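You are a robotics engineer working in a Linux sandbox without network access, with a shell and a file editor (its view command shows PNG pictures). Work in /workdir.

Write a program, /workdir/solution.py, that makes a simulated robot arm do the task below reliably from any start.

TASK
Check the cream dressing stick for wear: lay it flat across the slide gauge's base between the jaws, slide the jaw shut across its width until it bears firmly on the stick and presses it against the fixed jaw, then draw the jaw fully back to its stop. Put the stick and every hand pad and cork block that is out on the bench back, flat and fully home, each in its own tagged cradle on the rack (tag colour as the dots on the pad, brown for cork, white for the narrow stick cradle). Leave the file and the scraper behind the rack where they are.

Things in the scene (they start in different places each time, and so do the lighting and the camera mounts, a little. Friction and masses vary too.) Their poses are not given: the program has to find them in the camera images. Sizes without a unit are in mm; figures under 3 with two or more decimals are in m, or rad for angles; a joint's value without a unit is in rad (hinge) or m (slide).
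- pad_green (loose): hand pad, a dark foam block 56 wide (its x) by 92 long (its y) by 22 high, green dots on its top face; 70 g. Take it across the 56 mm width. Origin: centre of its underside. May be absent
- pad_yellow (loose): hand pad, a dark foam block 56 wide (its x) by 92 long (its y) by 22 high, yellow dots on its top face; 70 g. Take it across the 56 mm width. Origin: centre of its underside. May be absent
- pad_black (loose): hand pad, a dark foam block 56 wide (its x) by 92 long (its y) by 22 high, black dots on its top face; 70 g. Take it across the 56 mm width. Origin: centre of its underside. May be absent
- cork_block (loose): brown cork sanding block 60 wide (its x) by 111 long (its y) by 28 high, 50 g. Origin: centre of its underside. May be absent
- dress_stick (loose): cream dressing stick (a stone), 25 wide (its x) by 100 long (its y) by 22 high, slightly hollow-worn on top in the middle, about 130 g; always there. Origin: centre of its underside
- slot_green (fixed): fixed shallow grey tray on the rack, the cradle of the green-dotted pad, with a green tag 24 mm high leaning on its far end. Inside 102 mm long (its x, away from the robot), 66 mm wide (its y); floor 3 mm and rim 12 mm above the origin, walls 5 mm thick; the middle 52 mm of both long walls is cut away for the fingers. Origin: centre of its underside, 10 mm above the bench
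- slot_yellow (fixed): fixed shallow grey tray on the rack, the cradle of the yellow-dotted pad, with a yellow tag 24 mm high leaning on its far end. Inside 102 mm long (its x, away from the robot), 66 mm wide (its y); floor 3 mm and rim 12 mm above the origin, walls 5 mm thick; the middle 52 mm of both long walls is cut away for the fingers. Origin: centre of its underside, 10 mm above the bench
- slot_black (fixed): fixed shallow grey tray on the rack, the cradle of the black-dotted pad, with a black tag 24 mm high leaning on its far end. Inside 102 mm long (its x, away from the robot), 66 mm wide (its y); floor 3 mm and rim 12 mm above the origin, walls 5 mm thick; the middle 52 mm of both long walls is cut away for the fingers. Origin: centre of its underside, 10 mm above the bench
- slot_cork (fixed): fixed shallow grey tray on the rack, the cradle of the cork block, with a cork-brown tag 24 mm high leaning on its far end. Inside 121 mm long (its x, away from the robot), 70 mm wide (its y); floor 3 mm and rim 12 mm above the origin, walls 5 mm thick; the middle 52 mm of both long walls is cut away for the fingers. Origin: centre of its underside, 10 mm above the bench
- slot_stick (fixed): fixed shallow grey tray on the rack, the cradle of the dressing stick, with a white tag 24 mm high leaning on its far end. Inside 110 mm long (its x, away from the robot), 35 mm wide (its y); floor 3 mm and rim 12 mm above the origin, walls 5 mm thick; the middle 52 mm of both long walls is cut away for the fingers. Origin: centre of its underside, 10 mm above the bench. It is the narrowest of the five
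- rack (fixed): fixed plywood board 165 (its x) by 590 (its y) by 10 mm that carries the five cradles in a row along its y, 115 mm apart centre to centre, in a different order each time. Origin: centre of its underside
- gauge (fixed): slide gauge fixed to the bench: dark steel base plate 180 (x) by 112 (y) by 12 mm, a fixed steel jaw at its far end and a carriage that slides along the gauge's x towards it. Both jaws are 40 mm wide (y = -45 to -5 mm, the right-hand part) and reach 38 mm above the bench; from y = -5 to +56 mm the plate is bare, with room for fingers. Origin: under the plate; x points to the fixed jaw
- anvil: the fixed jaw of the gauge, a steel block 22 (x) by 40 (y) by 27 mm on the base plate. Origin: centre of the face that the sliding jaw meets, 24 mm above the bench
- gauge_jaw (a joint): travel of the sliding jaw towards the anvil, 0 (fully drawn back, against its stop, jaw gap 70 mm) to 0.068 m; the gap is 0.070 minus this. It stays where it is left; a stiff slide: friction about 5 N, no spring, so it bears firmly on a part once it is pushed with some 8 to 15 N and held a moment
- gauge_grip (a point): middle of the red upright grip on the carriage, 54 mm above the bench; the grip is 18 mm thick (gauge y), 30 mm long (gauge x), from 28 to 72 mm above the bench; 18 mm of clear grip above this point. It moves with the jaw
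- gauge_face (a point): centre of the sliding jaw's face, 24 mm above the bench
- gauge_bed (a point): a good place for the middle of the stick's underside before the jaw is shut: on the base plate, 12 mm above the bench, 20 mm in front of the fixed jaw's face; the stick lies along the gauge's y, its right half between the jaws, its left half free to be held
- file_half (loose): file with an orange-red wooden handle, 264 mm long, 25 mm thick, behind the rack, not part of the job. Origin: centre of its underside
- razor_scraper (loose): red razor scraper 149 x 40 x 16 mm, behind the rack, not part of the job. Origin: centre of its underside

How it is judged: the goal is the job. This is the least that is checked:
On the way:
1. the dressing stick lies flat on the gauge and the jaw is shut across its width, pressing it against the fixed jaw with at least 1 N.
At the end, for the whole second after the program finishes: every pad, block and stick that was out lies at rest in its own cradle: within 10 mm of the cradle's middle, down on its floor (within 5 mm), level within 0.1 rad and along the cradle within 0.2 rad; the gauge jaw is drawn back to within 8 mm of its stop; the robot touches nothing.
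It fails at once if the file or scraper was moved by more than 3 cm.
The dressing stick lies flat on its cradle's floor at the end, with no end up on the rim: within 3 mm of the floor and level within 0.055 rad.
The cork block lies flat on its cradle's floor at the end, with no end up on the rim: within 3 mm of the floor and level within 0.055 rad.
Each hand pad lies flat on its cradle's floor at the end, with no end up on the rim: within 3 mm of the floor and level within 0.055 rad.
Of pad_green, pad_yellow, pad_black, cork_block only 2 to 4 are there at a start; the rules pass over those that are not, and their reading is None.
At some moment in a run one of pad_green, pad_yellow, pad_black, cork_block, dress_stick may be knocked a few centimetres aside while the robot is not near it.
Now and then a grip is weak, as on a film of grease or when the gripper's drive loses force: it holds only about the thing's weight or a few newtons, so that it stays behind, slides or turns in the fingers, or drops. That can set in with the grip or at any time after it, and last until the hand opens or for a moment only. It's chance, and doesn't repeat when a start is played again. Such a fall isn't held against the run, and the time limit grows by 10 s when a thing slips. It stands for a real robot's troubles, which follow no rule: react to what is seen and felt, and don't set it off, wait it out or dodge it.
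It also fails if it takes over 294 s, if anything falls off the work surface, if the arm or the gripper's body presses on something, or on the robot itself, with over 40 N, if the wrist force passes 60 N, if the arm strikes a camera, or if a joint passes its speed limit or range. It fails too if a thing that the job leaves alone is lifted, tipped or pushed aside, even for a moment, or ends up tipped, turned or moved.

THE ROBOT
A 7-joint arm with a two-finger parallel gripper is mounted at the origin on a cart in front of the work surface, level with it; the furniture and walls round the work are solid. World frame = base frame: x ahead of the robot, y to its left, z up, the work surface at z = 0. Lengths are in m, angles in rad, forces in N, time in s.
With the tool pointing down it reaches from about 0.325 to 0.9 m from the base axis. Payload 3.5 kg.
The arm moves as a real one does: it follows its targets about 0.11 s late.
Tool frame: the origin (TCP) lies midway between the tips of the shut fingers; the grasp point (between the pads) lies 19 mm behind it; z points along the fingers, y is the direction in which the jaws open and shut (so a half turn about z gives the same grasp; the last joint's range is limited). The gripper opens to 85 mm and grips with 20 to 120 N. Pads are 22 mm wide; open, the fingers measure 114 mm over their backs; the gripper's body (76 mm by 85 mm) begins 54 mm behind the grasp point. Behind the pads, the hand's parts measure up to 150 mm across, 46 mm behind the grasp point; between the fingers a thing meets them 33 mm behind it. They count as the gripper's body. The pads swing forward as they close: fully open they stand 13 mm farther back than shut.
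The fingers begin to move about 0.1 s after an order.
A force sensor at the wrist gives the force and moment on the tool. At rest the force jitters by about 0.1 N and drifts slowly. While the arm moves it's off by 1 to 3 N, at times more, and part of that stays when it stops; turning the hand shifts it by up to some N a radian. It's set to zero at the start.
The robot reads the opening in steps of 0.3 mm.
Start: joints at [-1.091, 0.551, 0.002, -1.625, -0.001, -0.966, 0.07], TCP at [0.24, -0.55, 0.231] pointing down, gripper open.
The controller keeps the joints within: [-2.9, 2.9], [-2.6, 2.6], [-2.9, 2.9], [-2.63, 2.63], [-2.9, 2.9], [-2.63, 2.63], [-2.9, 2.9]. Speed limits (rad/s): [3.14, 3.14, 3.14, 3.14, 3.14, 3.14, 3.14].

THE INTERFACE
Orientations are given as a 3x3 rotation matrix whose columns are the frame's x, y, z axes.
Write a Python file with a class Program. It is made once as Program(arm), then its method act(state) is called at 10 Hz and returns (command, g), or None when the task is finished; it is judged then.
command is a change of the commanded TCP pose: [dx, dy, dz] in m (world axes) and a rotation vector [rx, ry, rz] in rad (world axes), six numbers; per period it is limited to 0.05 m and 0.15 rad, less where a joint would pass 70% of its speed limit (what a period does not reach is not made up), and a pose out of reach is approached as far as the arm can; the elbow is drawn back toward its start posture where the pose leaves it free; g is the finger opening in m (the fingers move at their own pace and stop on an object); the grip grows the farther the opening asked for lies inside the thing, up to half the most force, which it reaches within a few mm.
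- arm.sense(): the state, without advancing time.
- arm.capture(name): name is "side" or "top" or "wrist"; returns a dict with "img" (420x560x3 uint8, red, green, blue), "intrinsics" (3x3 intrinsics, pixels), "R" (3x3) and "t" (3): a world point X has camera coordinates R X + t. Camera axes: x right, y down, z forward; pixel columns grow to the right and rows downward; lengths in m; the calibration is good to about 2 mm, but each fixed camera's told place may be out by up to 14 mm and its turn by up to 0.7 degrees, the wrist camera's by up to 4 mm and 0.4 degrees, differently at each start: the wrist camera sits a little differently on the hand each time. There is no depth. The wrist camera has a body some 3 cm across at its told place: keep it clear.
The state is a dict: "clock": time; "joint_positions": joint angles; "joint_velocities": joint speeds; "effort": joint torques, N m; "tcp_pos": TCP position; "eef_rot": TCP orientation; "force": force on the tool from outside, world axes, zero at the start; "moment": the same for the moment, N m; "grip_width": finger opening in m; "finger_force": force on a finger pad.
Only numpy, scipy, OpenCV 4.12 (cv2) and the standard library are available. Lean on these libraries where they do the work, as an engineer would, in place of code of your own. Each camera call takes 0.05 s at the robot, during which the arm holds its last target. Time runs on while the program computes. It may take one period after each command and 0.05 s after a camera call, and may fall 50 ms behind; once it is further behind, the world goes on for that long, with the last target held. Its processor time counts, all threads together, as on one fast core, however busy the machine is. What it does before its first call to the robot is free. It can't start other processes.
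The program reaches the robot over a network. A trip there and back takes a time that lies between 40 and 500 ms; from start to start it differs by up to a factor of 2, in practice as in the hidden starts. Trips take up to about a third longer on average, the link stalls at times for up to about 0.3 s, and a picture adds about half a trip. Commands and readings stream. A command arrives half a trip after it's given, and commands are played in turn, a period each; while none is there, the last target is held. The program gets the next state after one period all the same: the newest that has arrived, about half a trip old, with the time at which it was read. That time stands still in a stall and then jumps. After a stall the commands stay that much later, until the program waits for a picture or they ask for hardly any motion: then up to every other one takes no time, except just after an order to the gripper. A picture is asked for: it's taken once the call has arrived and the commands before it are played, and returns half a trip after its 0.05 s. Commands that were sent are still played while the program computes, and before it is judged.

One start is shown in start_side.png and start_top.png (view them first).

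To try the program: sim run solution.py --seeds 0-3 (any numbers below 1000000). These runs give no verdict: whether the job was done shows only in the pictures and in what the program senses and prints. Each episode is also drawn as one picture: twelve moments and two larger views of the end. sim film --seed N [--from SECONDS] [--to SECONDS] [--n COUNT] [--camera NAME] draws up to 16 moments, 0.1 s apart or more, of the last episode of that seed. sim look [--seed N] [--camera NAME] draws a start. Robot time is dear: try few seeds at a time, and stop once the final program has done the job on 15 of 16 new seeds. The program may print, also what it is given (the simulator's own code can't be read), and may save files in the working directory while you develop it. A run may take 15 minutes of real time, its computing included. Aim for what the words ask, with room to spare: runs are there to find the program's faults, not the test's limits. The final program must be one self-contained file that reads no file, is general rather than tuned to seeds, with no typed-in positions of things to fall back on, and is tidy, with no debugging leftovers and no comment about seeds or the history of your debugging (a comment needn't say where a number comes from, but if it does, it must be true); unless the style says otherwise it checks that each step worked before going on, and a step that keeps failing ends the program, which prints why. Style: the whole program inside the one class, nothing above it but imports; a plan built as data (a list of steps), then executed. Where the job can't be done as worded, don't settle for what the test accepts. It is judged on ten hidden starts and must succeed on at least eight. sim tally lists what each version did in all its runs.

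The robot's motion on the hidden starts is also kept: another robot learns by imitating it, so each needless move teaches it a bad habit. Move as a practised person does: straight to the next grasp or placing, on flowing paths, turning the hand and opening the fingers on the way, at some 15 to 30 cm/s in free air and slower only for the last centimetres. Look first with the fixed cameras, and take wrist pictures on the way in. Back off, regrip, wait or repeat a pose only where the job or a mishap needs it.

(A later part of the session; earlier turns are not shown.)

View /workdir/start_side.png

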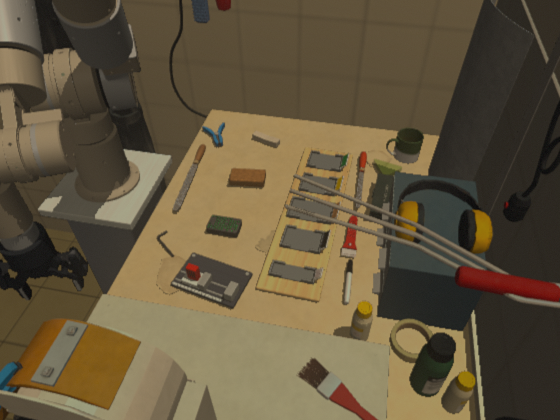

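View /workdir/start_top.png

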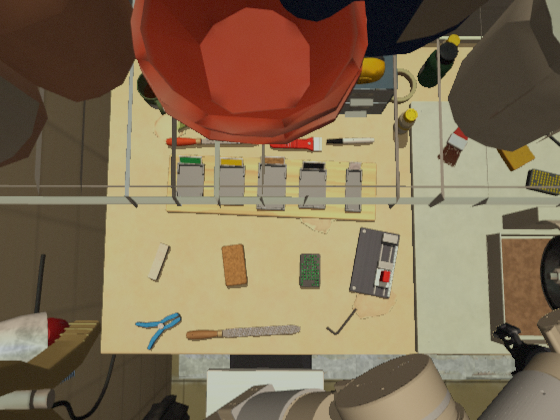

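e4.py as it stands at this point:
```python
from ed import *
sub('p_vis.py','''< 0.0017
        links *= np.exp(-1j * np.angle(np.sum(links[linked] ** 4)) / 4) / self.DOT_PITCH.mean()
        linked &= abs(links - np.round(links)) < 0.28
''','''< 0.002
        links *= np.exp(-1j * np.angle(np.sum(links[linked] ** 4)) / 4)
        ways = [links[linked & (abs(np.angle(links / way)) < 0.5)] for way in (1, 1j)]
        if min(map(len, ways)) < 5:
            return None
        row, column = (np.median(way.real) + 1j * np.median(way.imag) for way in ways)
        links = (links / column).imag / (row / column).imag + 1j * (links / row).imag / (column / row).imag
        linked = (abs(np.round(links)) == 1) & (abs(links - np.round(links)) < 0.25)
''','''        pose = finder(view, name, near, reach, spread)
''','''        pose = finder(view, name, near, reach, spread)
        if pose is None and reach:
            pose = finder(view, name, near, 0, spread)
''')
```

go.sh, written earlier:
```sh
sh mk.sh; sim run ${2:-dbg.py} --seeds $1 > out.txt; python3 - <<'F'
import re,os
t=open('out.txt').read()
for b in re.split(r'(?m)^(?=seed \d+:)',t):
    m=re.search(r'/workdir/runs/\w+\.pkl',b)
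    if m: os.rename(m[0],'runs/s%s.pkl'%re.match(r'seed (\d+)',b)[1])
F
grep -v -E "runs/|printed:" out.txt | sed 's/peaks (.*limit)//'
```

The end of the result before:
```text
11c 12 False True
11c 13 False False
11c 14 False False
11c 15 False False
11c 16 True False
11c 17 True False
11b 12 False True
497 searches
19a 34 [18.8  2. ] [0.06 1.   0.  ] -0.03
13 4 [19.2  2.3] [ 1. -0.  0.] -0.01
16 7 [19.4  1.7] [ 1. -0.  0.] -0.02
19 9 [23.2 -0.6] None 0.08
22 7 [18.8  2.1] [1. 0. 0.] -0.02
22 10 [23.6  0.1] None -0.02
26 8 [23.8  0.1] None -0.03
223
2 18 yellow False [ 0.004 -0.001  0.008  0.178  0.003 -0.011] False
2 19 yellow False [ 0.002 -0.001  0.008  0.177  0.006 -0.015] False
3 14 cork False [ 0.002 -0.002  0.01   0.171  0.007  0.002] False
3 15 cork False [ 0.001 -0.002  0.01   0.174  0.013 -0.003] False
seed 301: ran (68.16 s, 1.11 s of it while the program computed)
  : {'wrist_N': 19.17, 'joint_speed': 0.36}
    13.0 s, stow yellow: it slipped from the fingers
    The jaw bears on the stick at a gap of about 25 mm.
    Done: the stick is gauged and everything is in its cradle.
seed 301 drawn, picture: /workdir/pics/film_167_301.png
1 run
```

```bash
cd /workdir && export OMP_NUM_THREADS=1 && md5sum solution.py && sh go.sh 400-407 solution.py; cp out.txt final2.txt; cat ends2.py
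```

```text
d8f8bdb59f785641b06d9e4ffba96a29  solution.py
seed 400: ran (55.57 s, 1.05 s of it while the program computed)
  : {'wrist_N': 19.85, 'joint_speed': 0.41}
    The jaw bears on the stick at a gap of about 25 mm.
    44.7 s, stow black: it slipped from the fingers
    Done: the stick is gauged and everything is in its cradle.
seed 401: ran (56.08 s, 1.19 s of it while the program computed)
  : {'wrist_N': 19.63, 'joint_speed': 0.35}
    The jaw bears on the stick at a gap of about 25 mm.
    Done: the stick is gauged and everything is in its cradle.
seed 402: ran (68.44 s, 1.37 s of it while the program computed)
  : {'wrist_N': 19.93, 'joint_speed': 0.4}
    The jaw bears on the stick at a gap of about 26 mm.
    58.2 s, stow yellow: it is not fully home
    Done: the stick is gauged and everything is in its cradle.
seed 403: ran (54.95 s, 0.92 s of it while the program computed)
  : {'wrist_N': 20.52, 'joint_speed': 0.43}
    The jaw bears on the stick at a gap of about 25 mm.
    Done: the stick is gauged and everything is in its cradle.
seed 404: ran (55.04 s, 1.48 s of it while the program computed)
  : {'wrist_N': 18.33, 'joint_speed': 0.47}
    The jaw bears on the stick at a gap of about 25 mm.
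    Done: the stick is gauged and everything is in its cradle.
seed 405: ran (53.88 s, 1.04 s of it while the program computed)
  : {'wrist_N': 20.72, 'joint_speed': 0.35}
    The jaw bears on the stick at a gap of about 25 mm.
    Done: the stick is gauged and everything is in its cradle.
seed 406: ran (49.23 s, 0.84 s of it while the program computed)
  : {'wrist_N': 20.69, 'joint_speed': 0.38}
    The jaw bears on the stick at a gap of about 25 mm.
    Done: the stick is gauged and everything is in its cradle.
seed 407: ran (53.13 s, 0.98 s of it while the program computed)
  : {'wrist_N': 18.35, 'joint_speed': 0.41}
    The jaw bears on the stick at a gap of about 25 mm.
    Done: the stick is gauged and everything is in its cradle.
seed 400 drawn, picture: /workdir/pics/film_175_400.png
seed 401 drawn, picture: /workdir/pics/film_175_401.png
seed 402 drawn, picture: /workdir/pics/film_175_402.png
seed 403 drawn, picture: /workdir/pics/film_175_403.png
seed 404 drawn, picture: /workdir/pics/film_175_404.png
seed 405 drawn, picture: /workdir/pics/film_175_405.png
seed 406 drawn, picture: /workdir/pics/film_175_406.png
seed 407 drawn, picture: /workdir/pics/film_175_407.png
8 run
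from util import *
import re,subprocess
def fr(s,t,cam):
    o=subprocess.run(f'sim film --seed {s} --from {t:.2f} --to {t+.1:.2f} --n 1 --camera {cam}',shell=True,capture_output=True,text=True).stdout.split()[-1]
    return cv2.imread(o)[:,:600,::-1].copy()
R=lambda t:re.findall(r'seed (\d+): \w+ (?:at )?\(?([\d.]+)',t);W=[];T=[]
for s,e in R(open('final2.txt').read()+open('final3.txt').read()):
    im=cv2.resize(fr(s,float(e)-.15,'wrist')[90:250],None,fx=1.65,fy=1.65,interpolation=2);cv2.putText(im,s,(5,20),0,.7,(255,0,0),2);W.append(im)
save('a',grid(W,2))
for s,e in R(open('final1.txt').read()):
    a,b=fr(s,0,'side'),fr(s,float(e)-.15,'side');im=cv2.resize(np.hstack([x[150:370,320:450] for x in (b,cv2.absdiff(a,b)*np.uint8(1))]),None,fx=2,fy=2);cv2.putText(im,s,(5,20),0,.7,(255,0,0),2);T.append(im)
save('b',grid(T,4))
```

```bash
cd /workdir && export OMP_NUM_THREADS=1 && sh go.sh 408-415 solution.py | grep -v drawn; md5sum solution.py; cp out.txt final3.txt; head -9 ends2.py > ends3.py; cat >> ends3.py <<'E'
for s,e in R(open('final2.txt').read()+open('final3.txt').read()):
    a,b=fr(s,0,'side'),fr(s,float(e)-.15,'side');im=np.hstack([x[100:420,150:480] for x in (a,b)]);cv2.putText(im,s,(5,20),0,.7,(255,0,0),2);T.append(im)
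save('b',grid(T,3))
E
grep -c "save('a'" ends3.py; grep -q "save('a'" ends3.py || echo "save('a',grid(W,2))" >> ends3.py; python3 ends3.py
```

View /workdir/pics/a.png

View /workdir/pics/b.png

```text
seed 408: ran (47.33 s, 0.74 s of it while the program computed)
  : {'wrist_N': 21.08, 'joint_speed': 0.35}
    The jaw bears on the stick at a gap of about 25 mm.
    Done: the stick is gauged and everything is in its cradle.
seed 409: ran (75.03 s, 1.75 s of it while the program computed)
  : {'wrist_N': 21.47, 'joint_speed': 0.38}
    The jaw bears on the stick at a gap of about 25 mm.
    36.7 s, stow stick: it slipped from the fingers
    64.1 s, stow black: it slipped from the fingers
    Done: the stick is gauged and everything is in its cradle.
seed 410: ran (42.58 s, 0.6 s of it while the program computed)
  : {'wrist_N': 18.59, 'joint_speed': 0.3}
    The jaw bears on the stick at a gap of about 25 mm.
    Done: the stick is gauged and everything is in its cradle.
seed 411: ran (58.47 s, 1.32 s of it while the program computed)
  : {'wrist_N': 21.61, 'joint_speed': 0.37}
    The jaw bears on the stick at a gap of about 25 mm.
    Done: the stick is gauged and everything is in its cradle.
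seed 412: ran (62.63 s, 1.29 s of it while the program computed)
  : {'wrist_N': 20.22, 'joint_speed': 0.35}
    The jaw bears on the stick at a gap of about 26 mm.
    Done: the stick is gauged and everything is in its cradle.
seed 413: ran (62.45 s, 0.95 s of it while the program computed)
  : {'wrist_N': 20.28, 'joint_speed': 0.39}
    The jaw bears on the stick at a gap of about 25 mm.
    Done: the stick is gauged and everything is in its cradle.
seed 414: ran (69.78 s, 1.22 s of it while the program computed)
  : {'wrist_N': 22.36, 'joint_speed': 0.35}
    The jaw bears on the stick at a gap of about 25 mm.
    43.6 s, stow stick: it slipped from the fingers
    Done: the stick is gauged and everything is in its cradle.
seed 415: ran (64.23 s, 1.62 s of it while the program computed)
  : {'wrist_N': 18.22, 'joint_speed': 0.38}
    The jaw bears on the stick at a gap of about 24 mm.
    Done: the stick is gauged and everything is in its cradle.
8 run
d8f8bdb59f785641b06d9e4ffba96a29  solution.py
1
```

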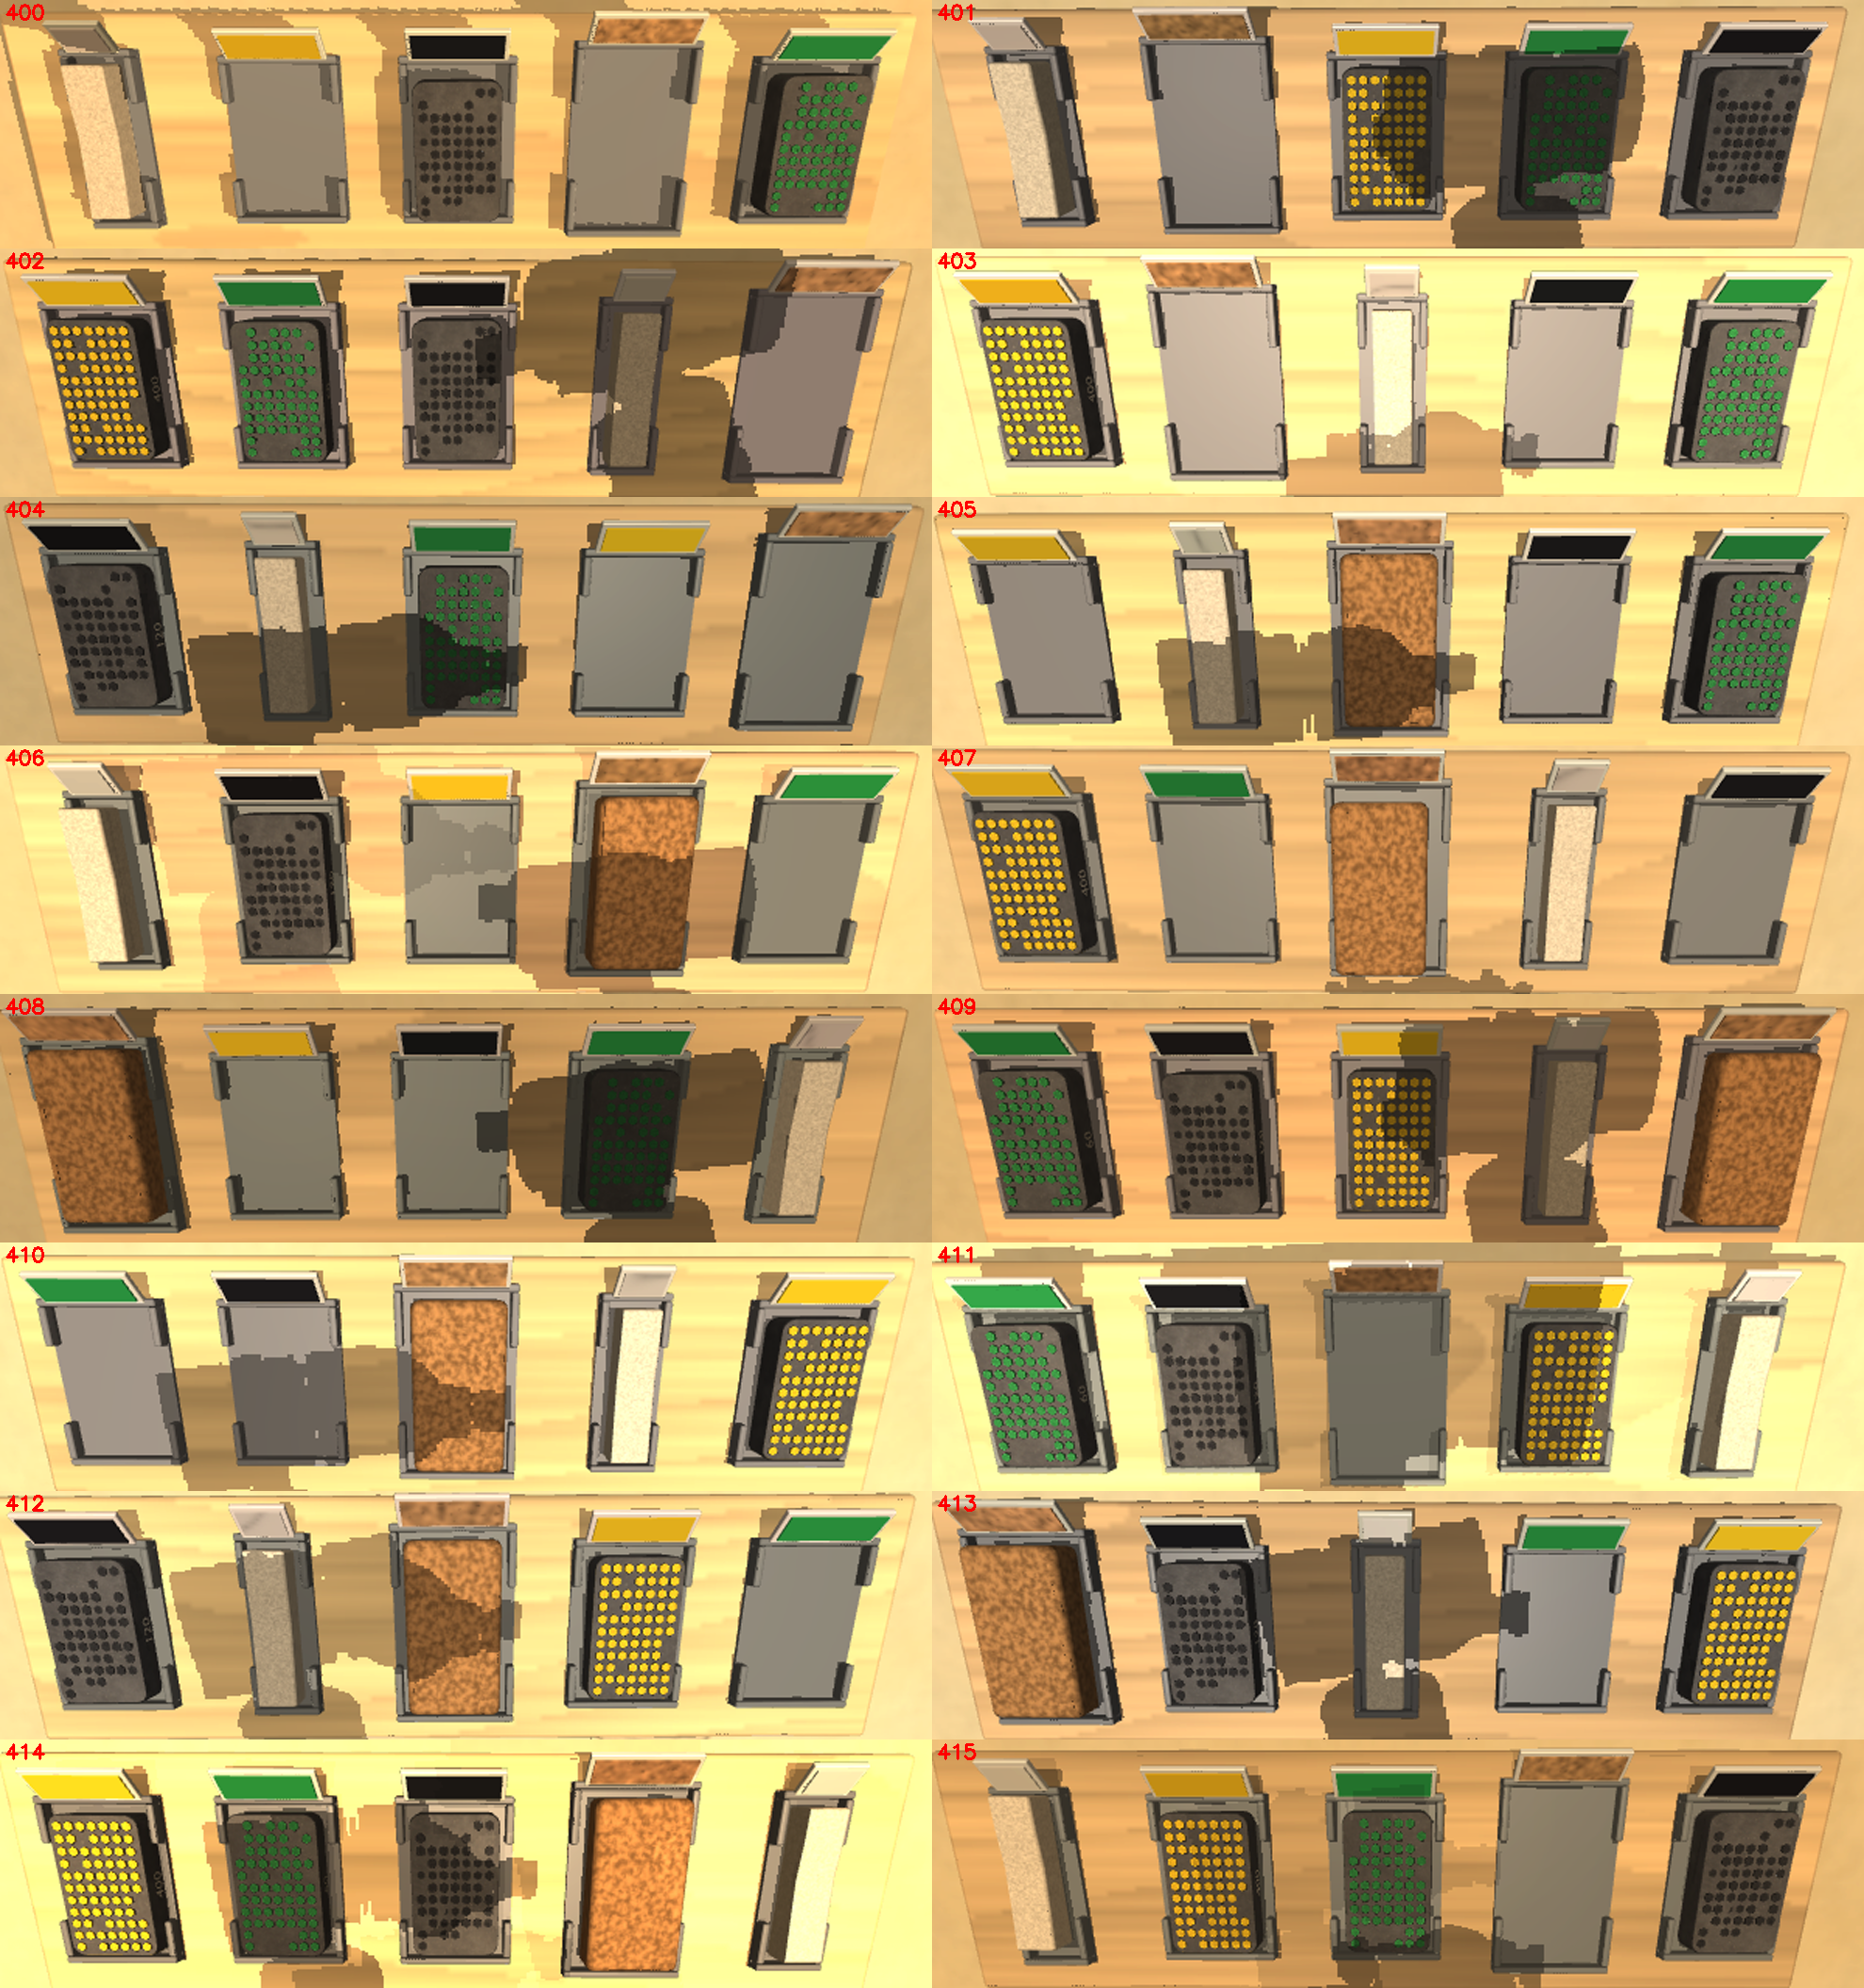

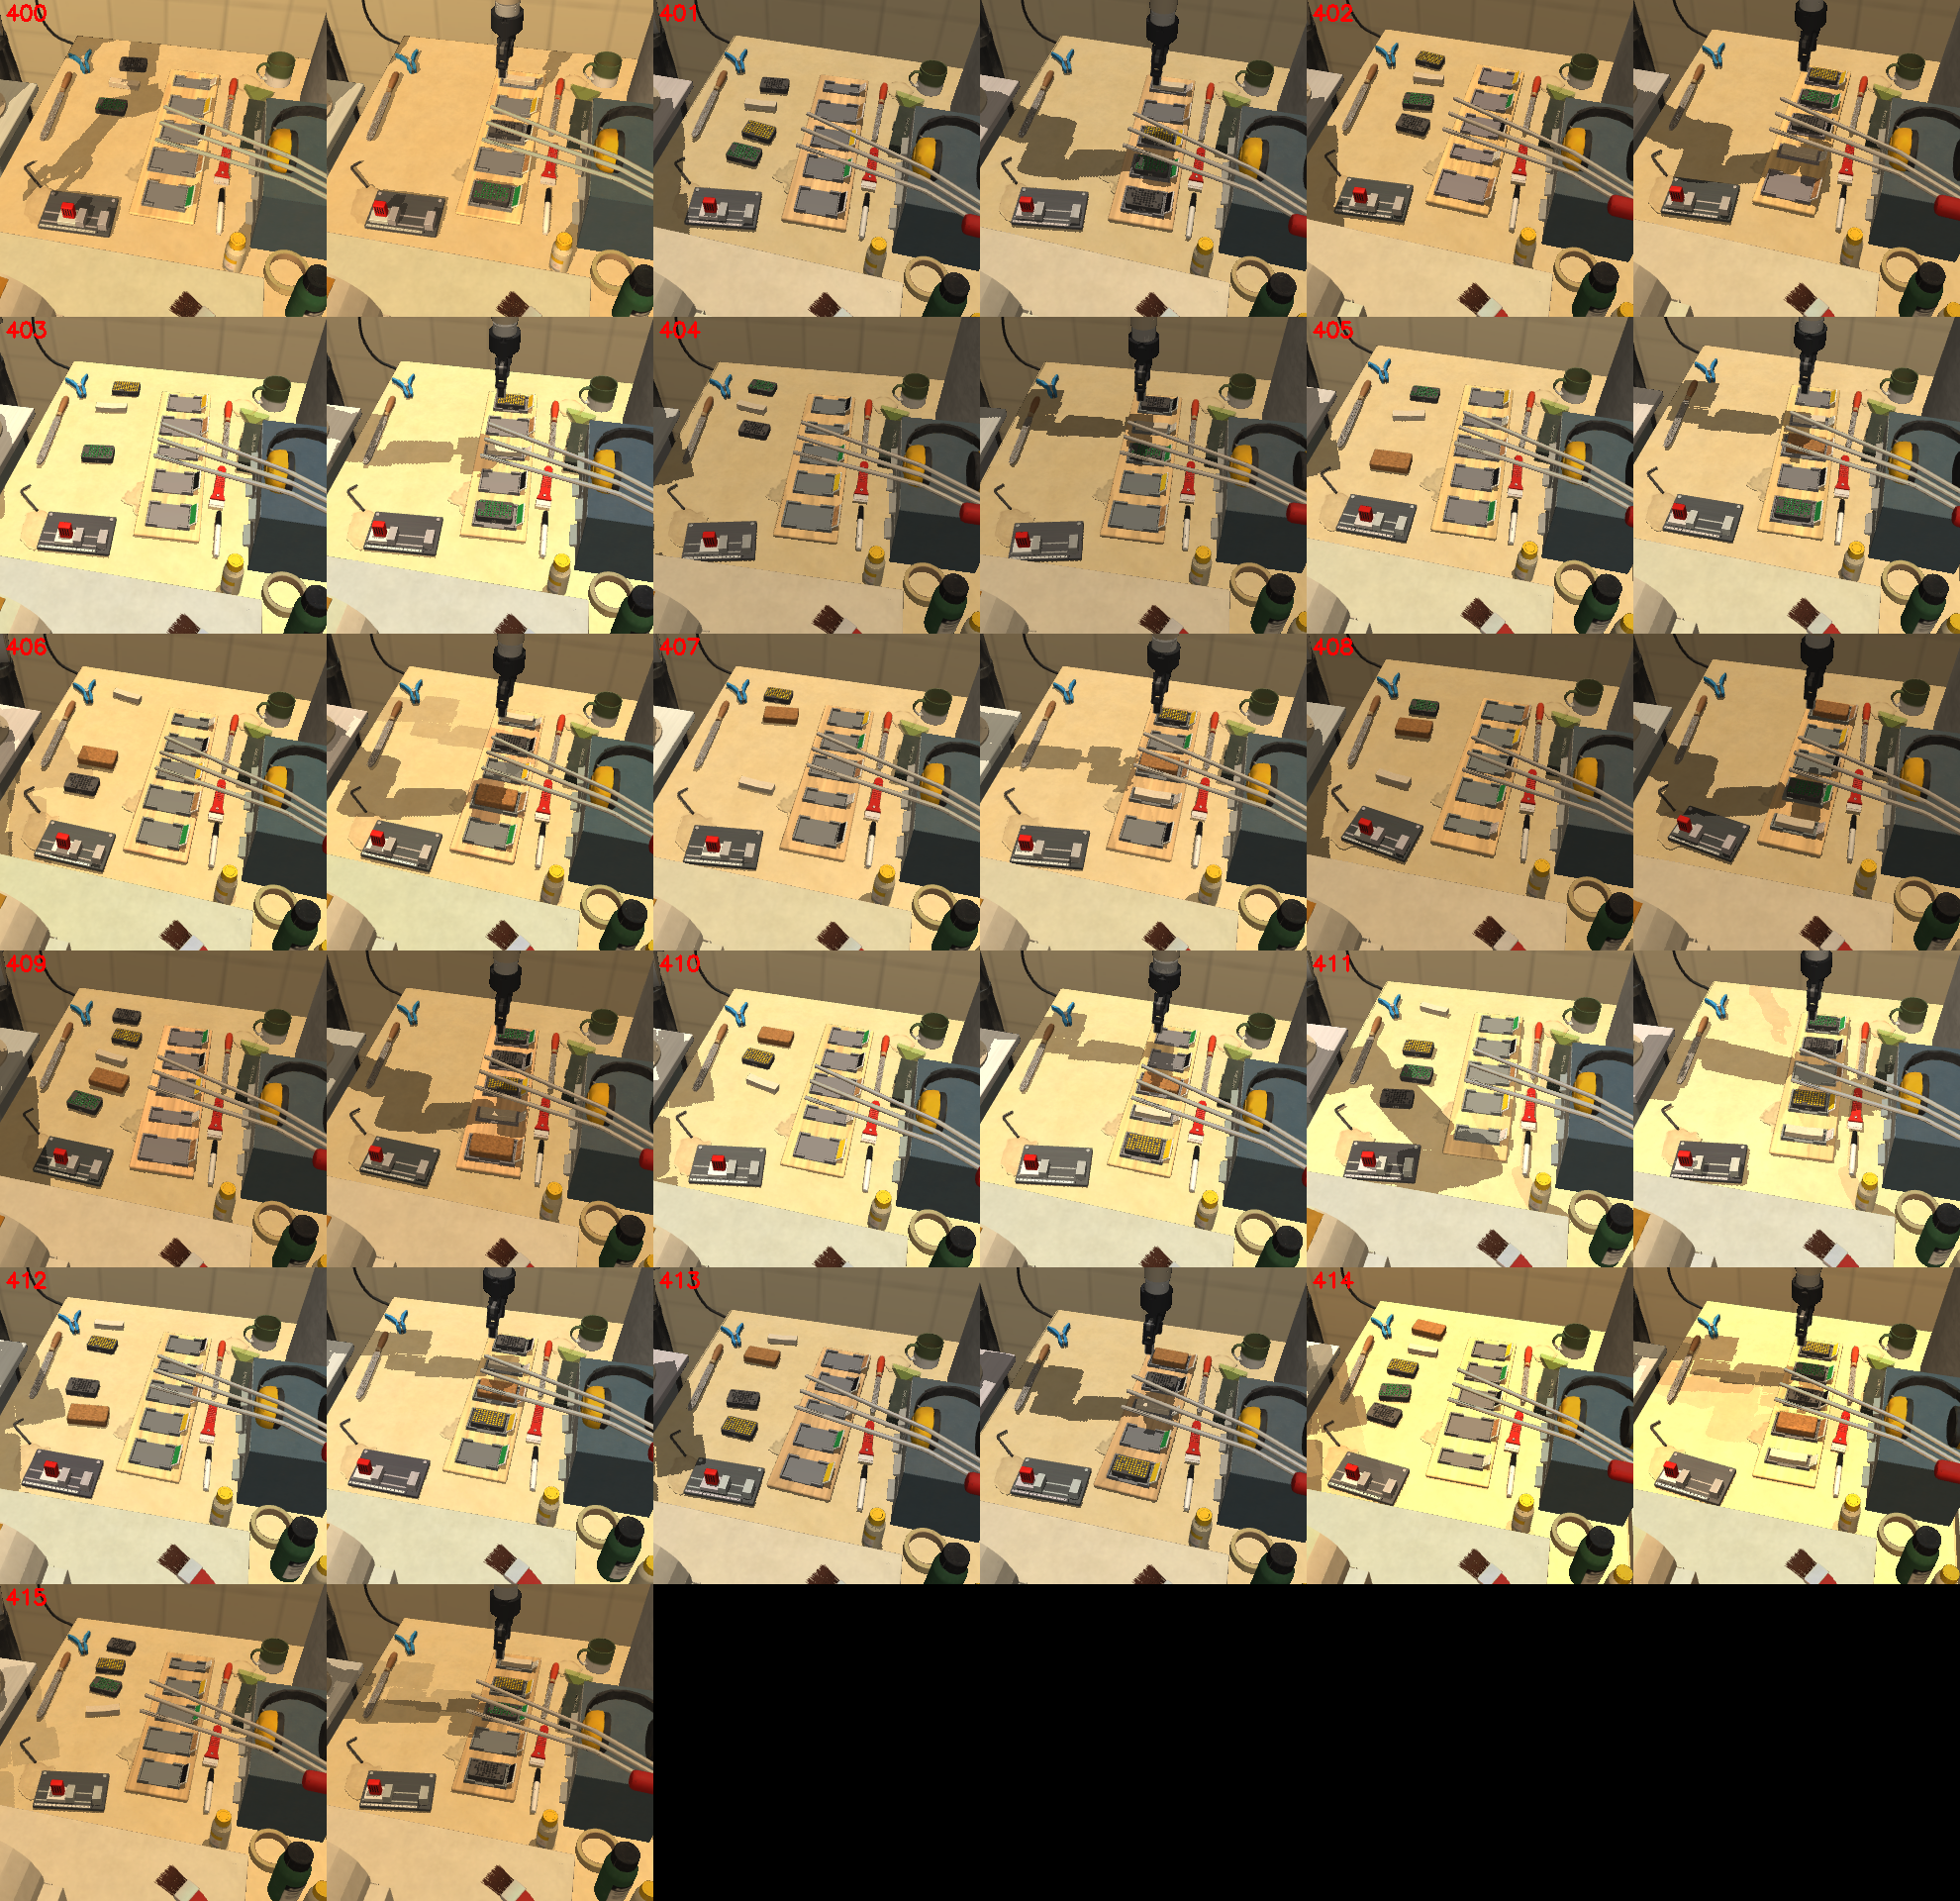

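```bash
cd /workdir && export OMP_NUM_THREADS=1 && head -5 ends2.py > e4.py && cat >> e4.py <<'E'
I=[]
for s,e in ((400,55.57),(402,68.44),(407,53.13),(412,62.63)):
    for cam,(y,x,h) in (('wrist',(90,220,160)),('side',(200,300,80))):
        im=cv2.resize(fr(s,e-.15,cam)[y:y+h,x:x+h],(480,480),interpolation=2);cv2.putText(im,str(s),(5,20),0,.7,(255,0,0),2);I.append(im)
save('a',grid(I,4))
E
python3 e4.py; cat final2.txt final3.txt | grep -v -E "drawn|jaw bears|Done|printed" | grep -i peaks | sort | uniq -c | head -3; grep -i -h -o -E ".{0,40}(shift|moved).{0,40}" final2.txt final3.txt | sort | uniq -c; sim tally | tail -8; awk 'length>120' solution.py | wc -l; grep -n -i -E "seed|debug|open\(|pickle" solution.py
```

View /workdir/pics/a.png

```text
      1   peaks (forces smoothed over 0.04 s; joint_speed as a share of its limit): {'wrist_N': 18.22, 'joint_speed': 0.38}
      1   peaks (forces smoothed over 0.04 s; joint_speed as a share of its limit): {'wrist_N': 18.33, 'joint_speed': 0.47}
      1   peaks (forces smoothed over 0.04 s; joint_speed as a share of its limit): {'wrist_N': 18.35, 'joint_speed': 0.41}
version 23, tip.py: 4 runs, on seeds 10,13,16,22; peak wrist force 23 N, highest fall 4 mm, largest shift of a thing to be left alone 0 mm
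version 24, solution.py: 16 runs, on seeds 200-215; peak wrist force 22 N, highest fall 3 mm, largest shift of a thing to be left alone 0 mm
version 25, tip.py: 2 runs, on seeds 13,16; peak wrist force 23 N, highest fall 0 mm, largest shift of a thing to be left alone 0 mm
version 26, solution.py: 8 runs, on seeds 300-307; peak wrist force 26 N, highest fall 2 mm, largest shift of a thing to be left alone 0 mm
version 27, dbg.py: 1 runs, on seeds 301; peak wrist force 34 N, highest fall 4 mm, largest shift of a thing to be left alone 0 mm
version 28, dbg.py: 1 runs, on seeds 301; peak wrist force 33 N, highest fall 1 mm, largest shift of a thing to be left alone 0 mm
version 29, dbg.py: 1 runs, on seeds 301; peak wrist force 19 N, highest fall 0 mm, largest shift of a thing to be left alone 0 mm
version 30, solution.py as it stands: 16 runs, on seeds 400-415; peak wrist force 22 N, highest fall 7 mm, largest shift of a thing to be left alone 0 mm
0
```

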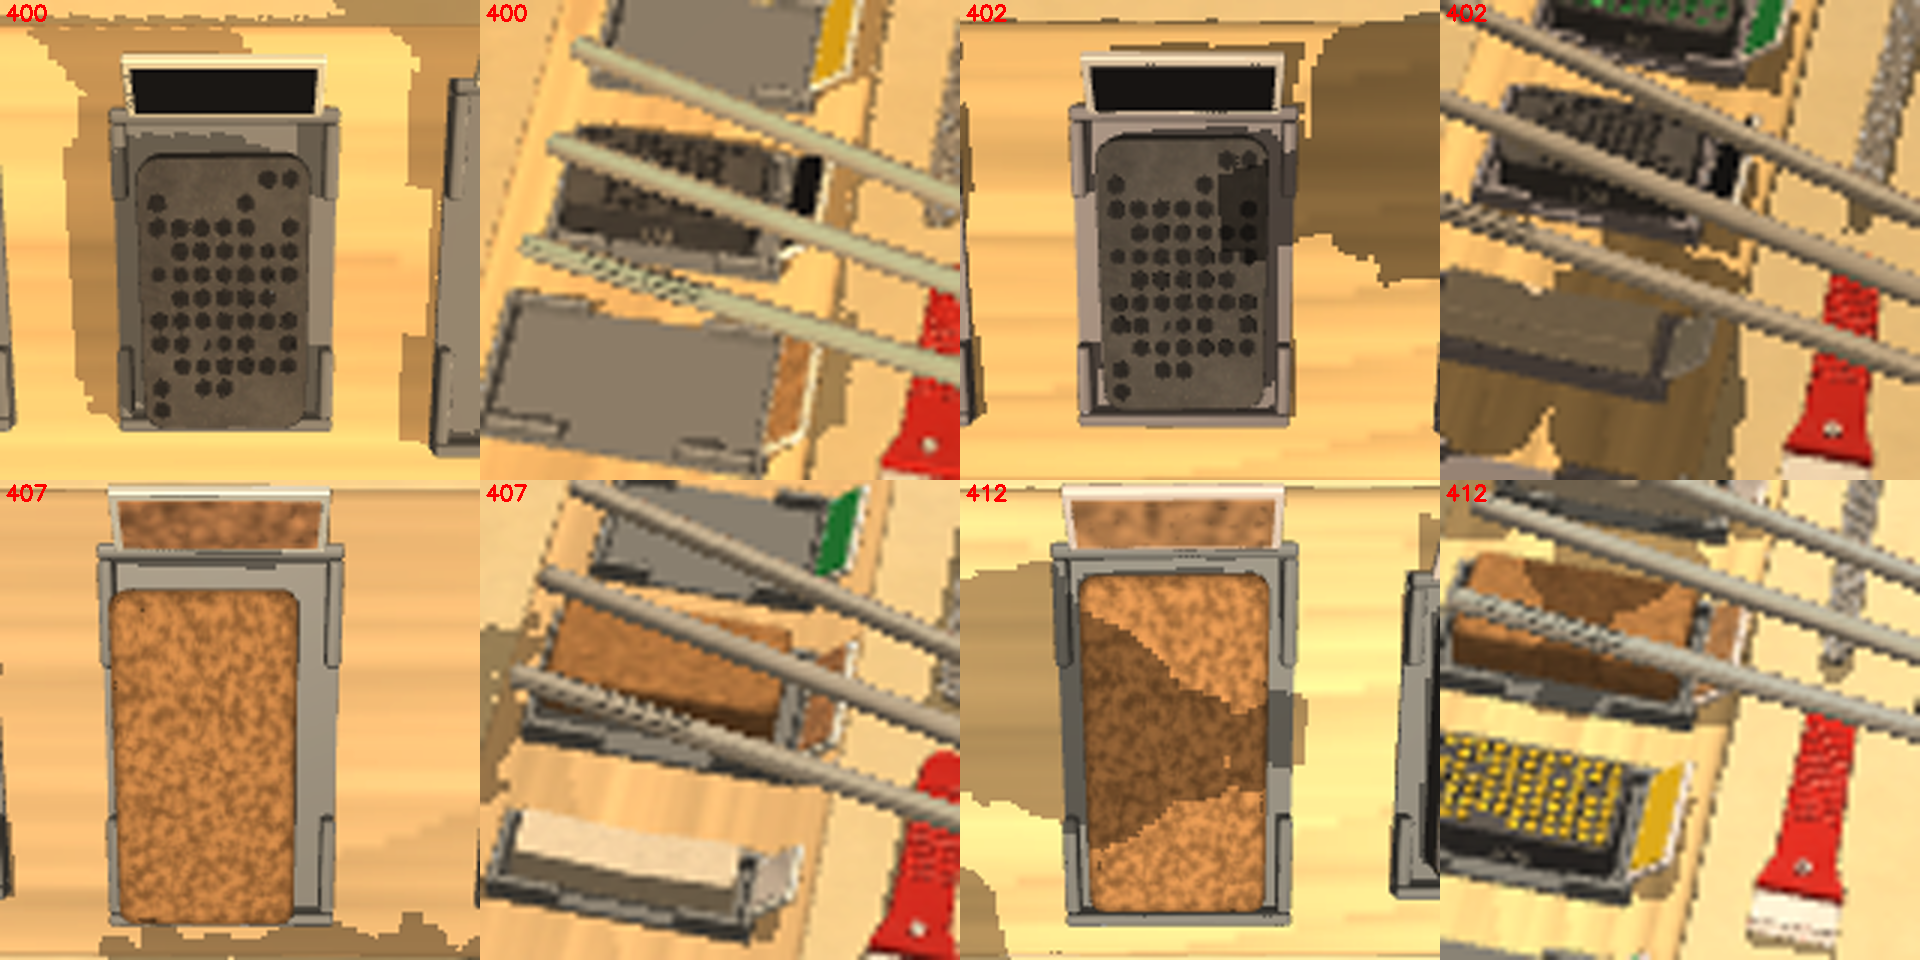

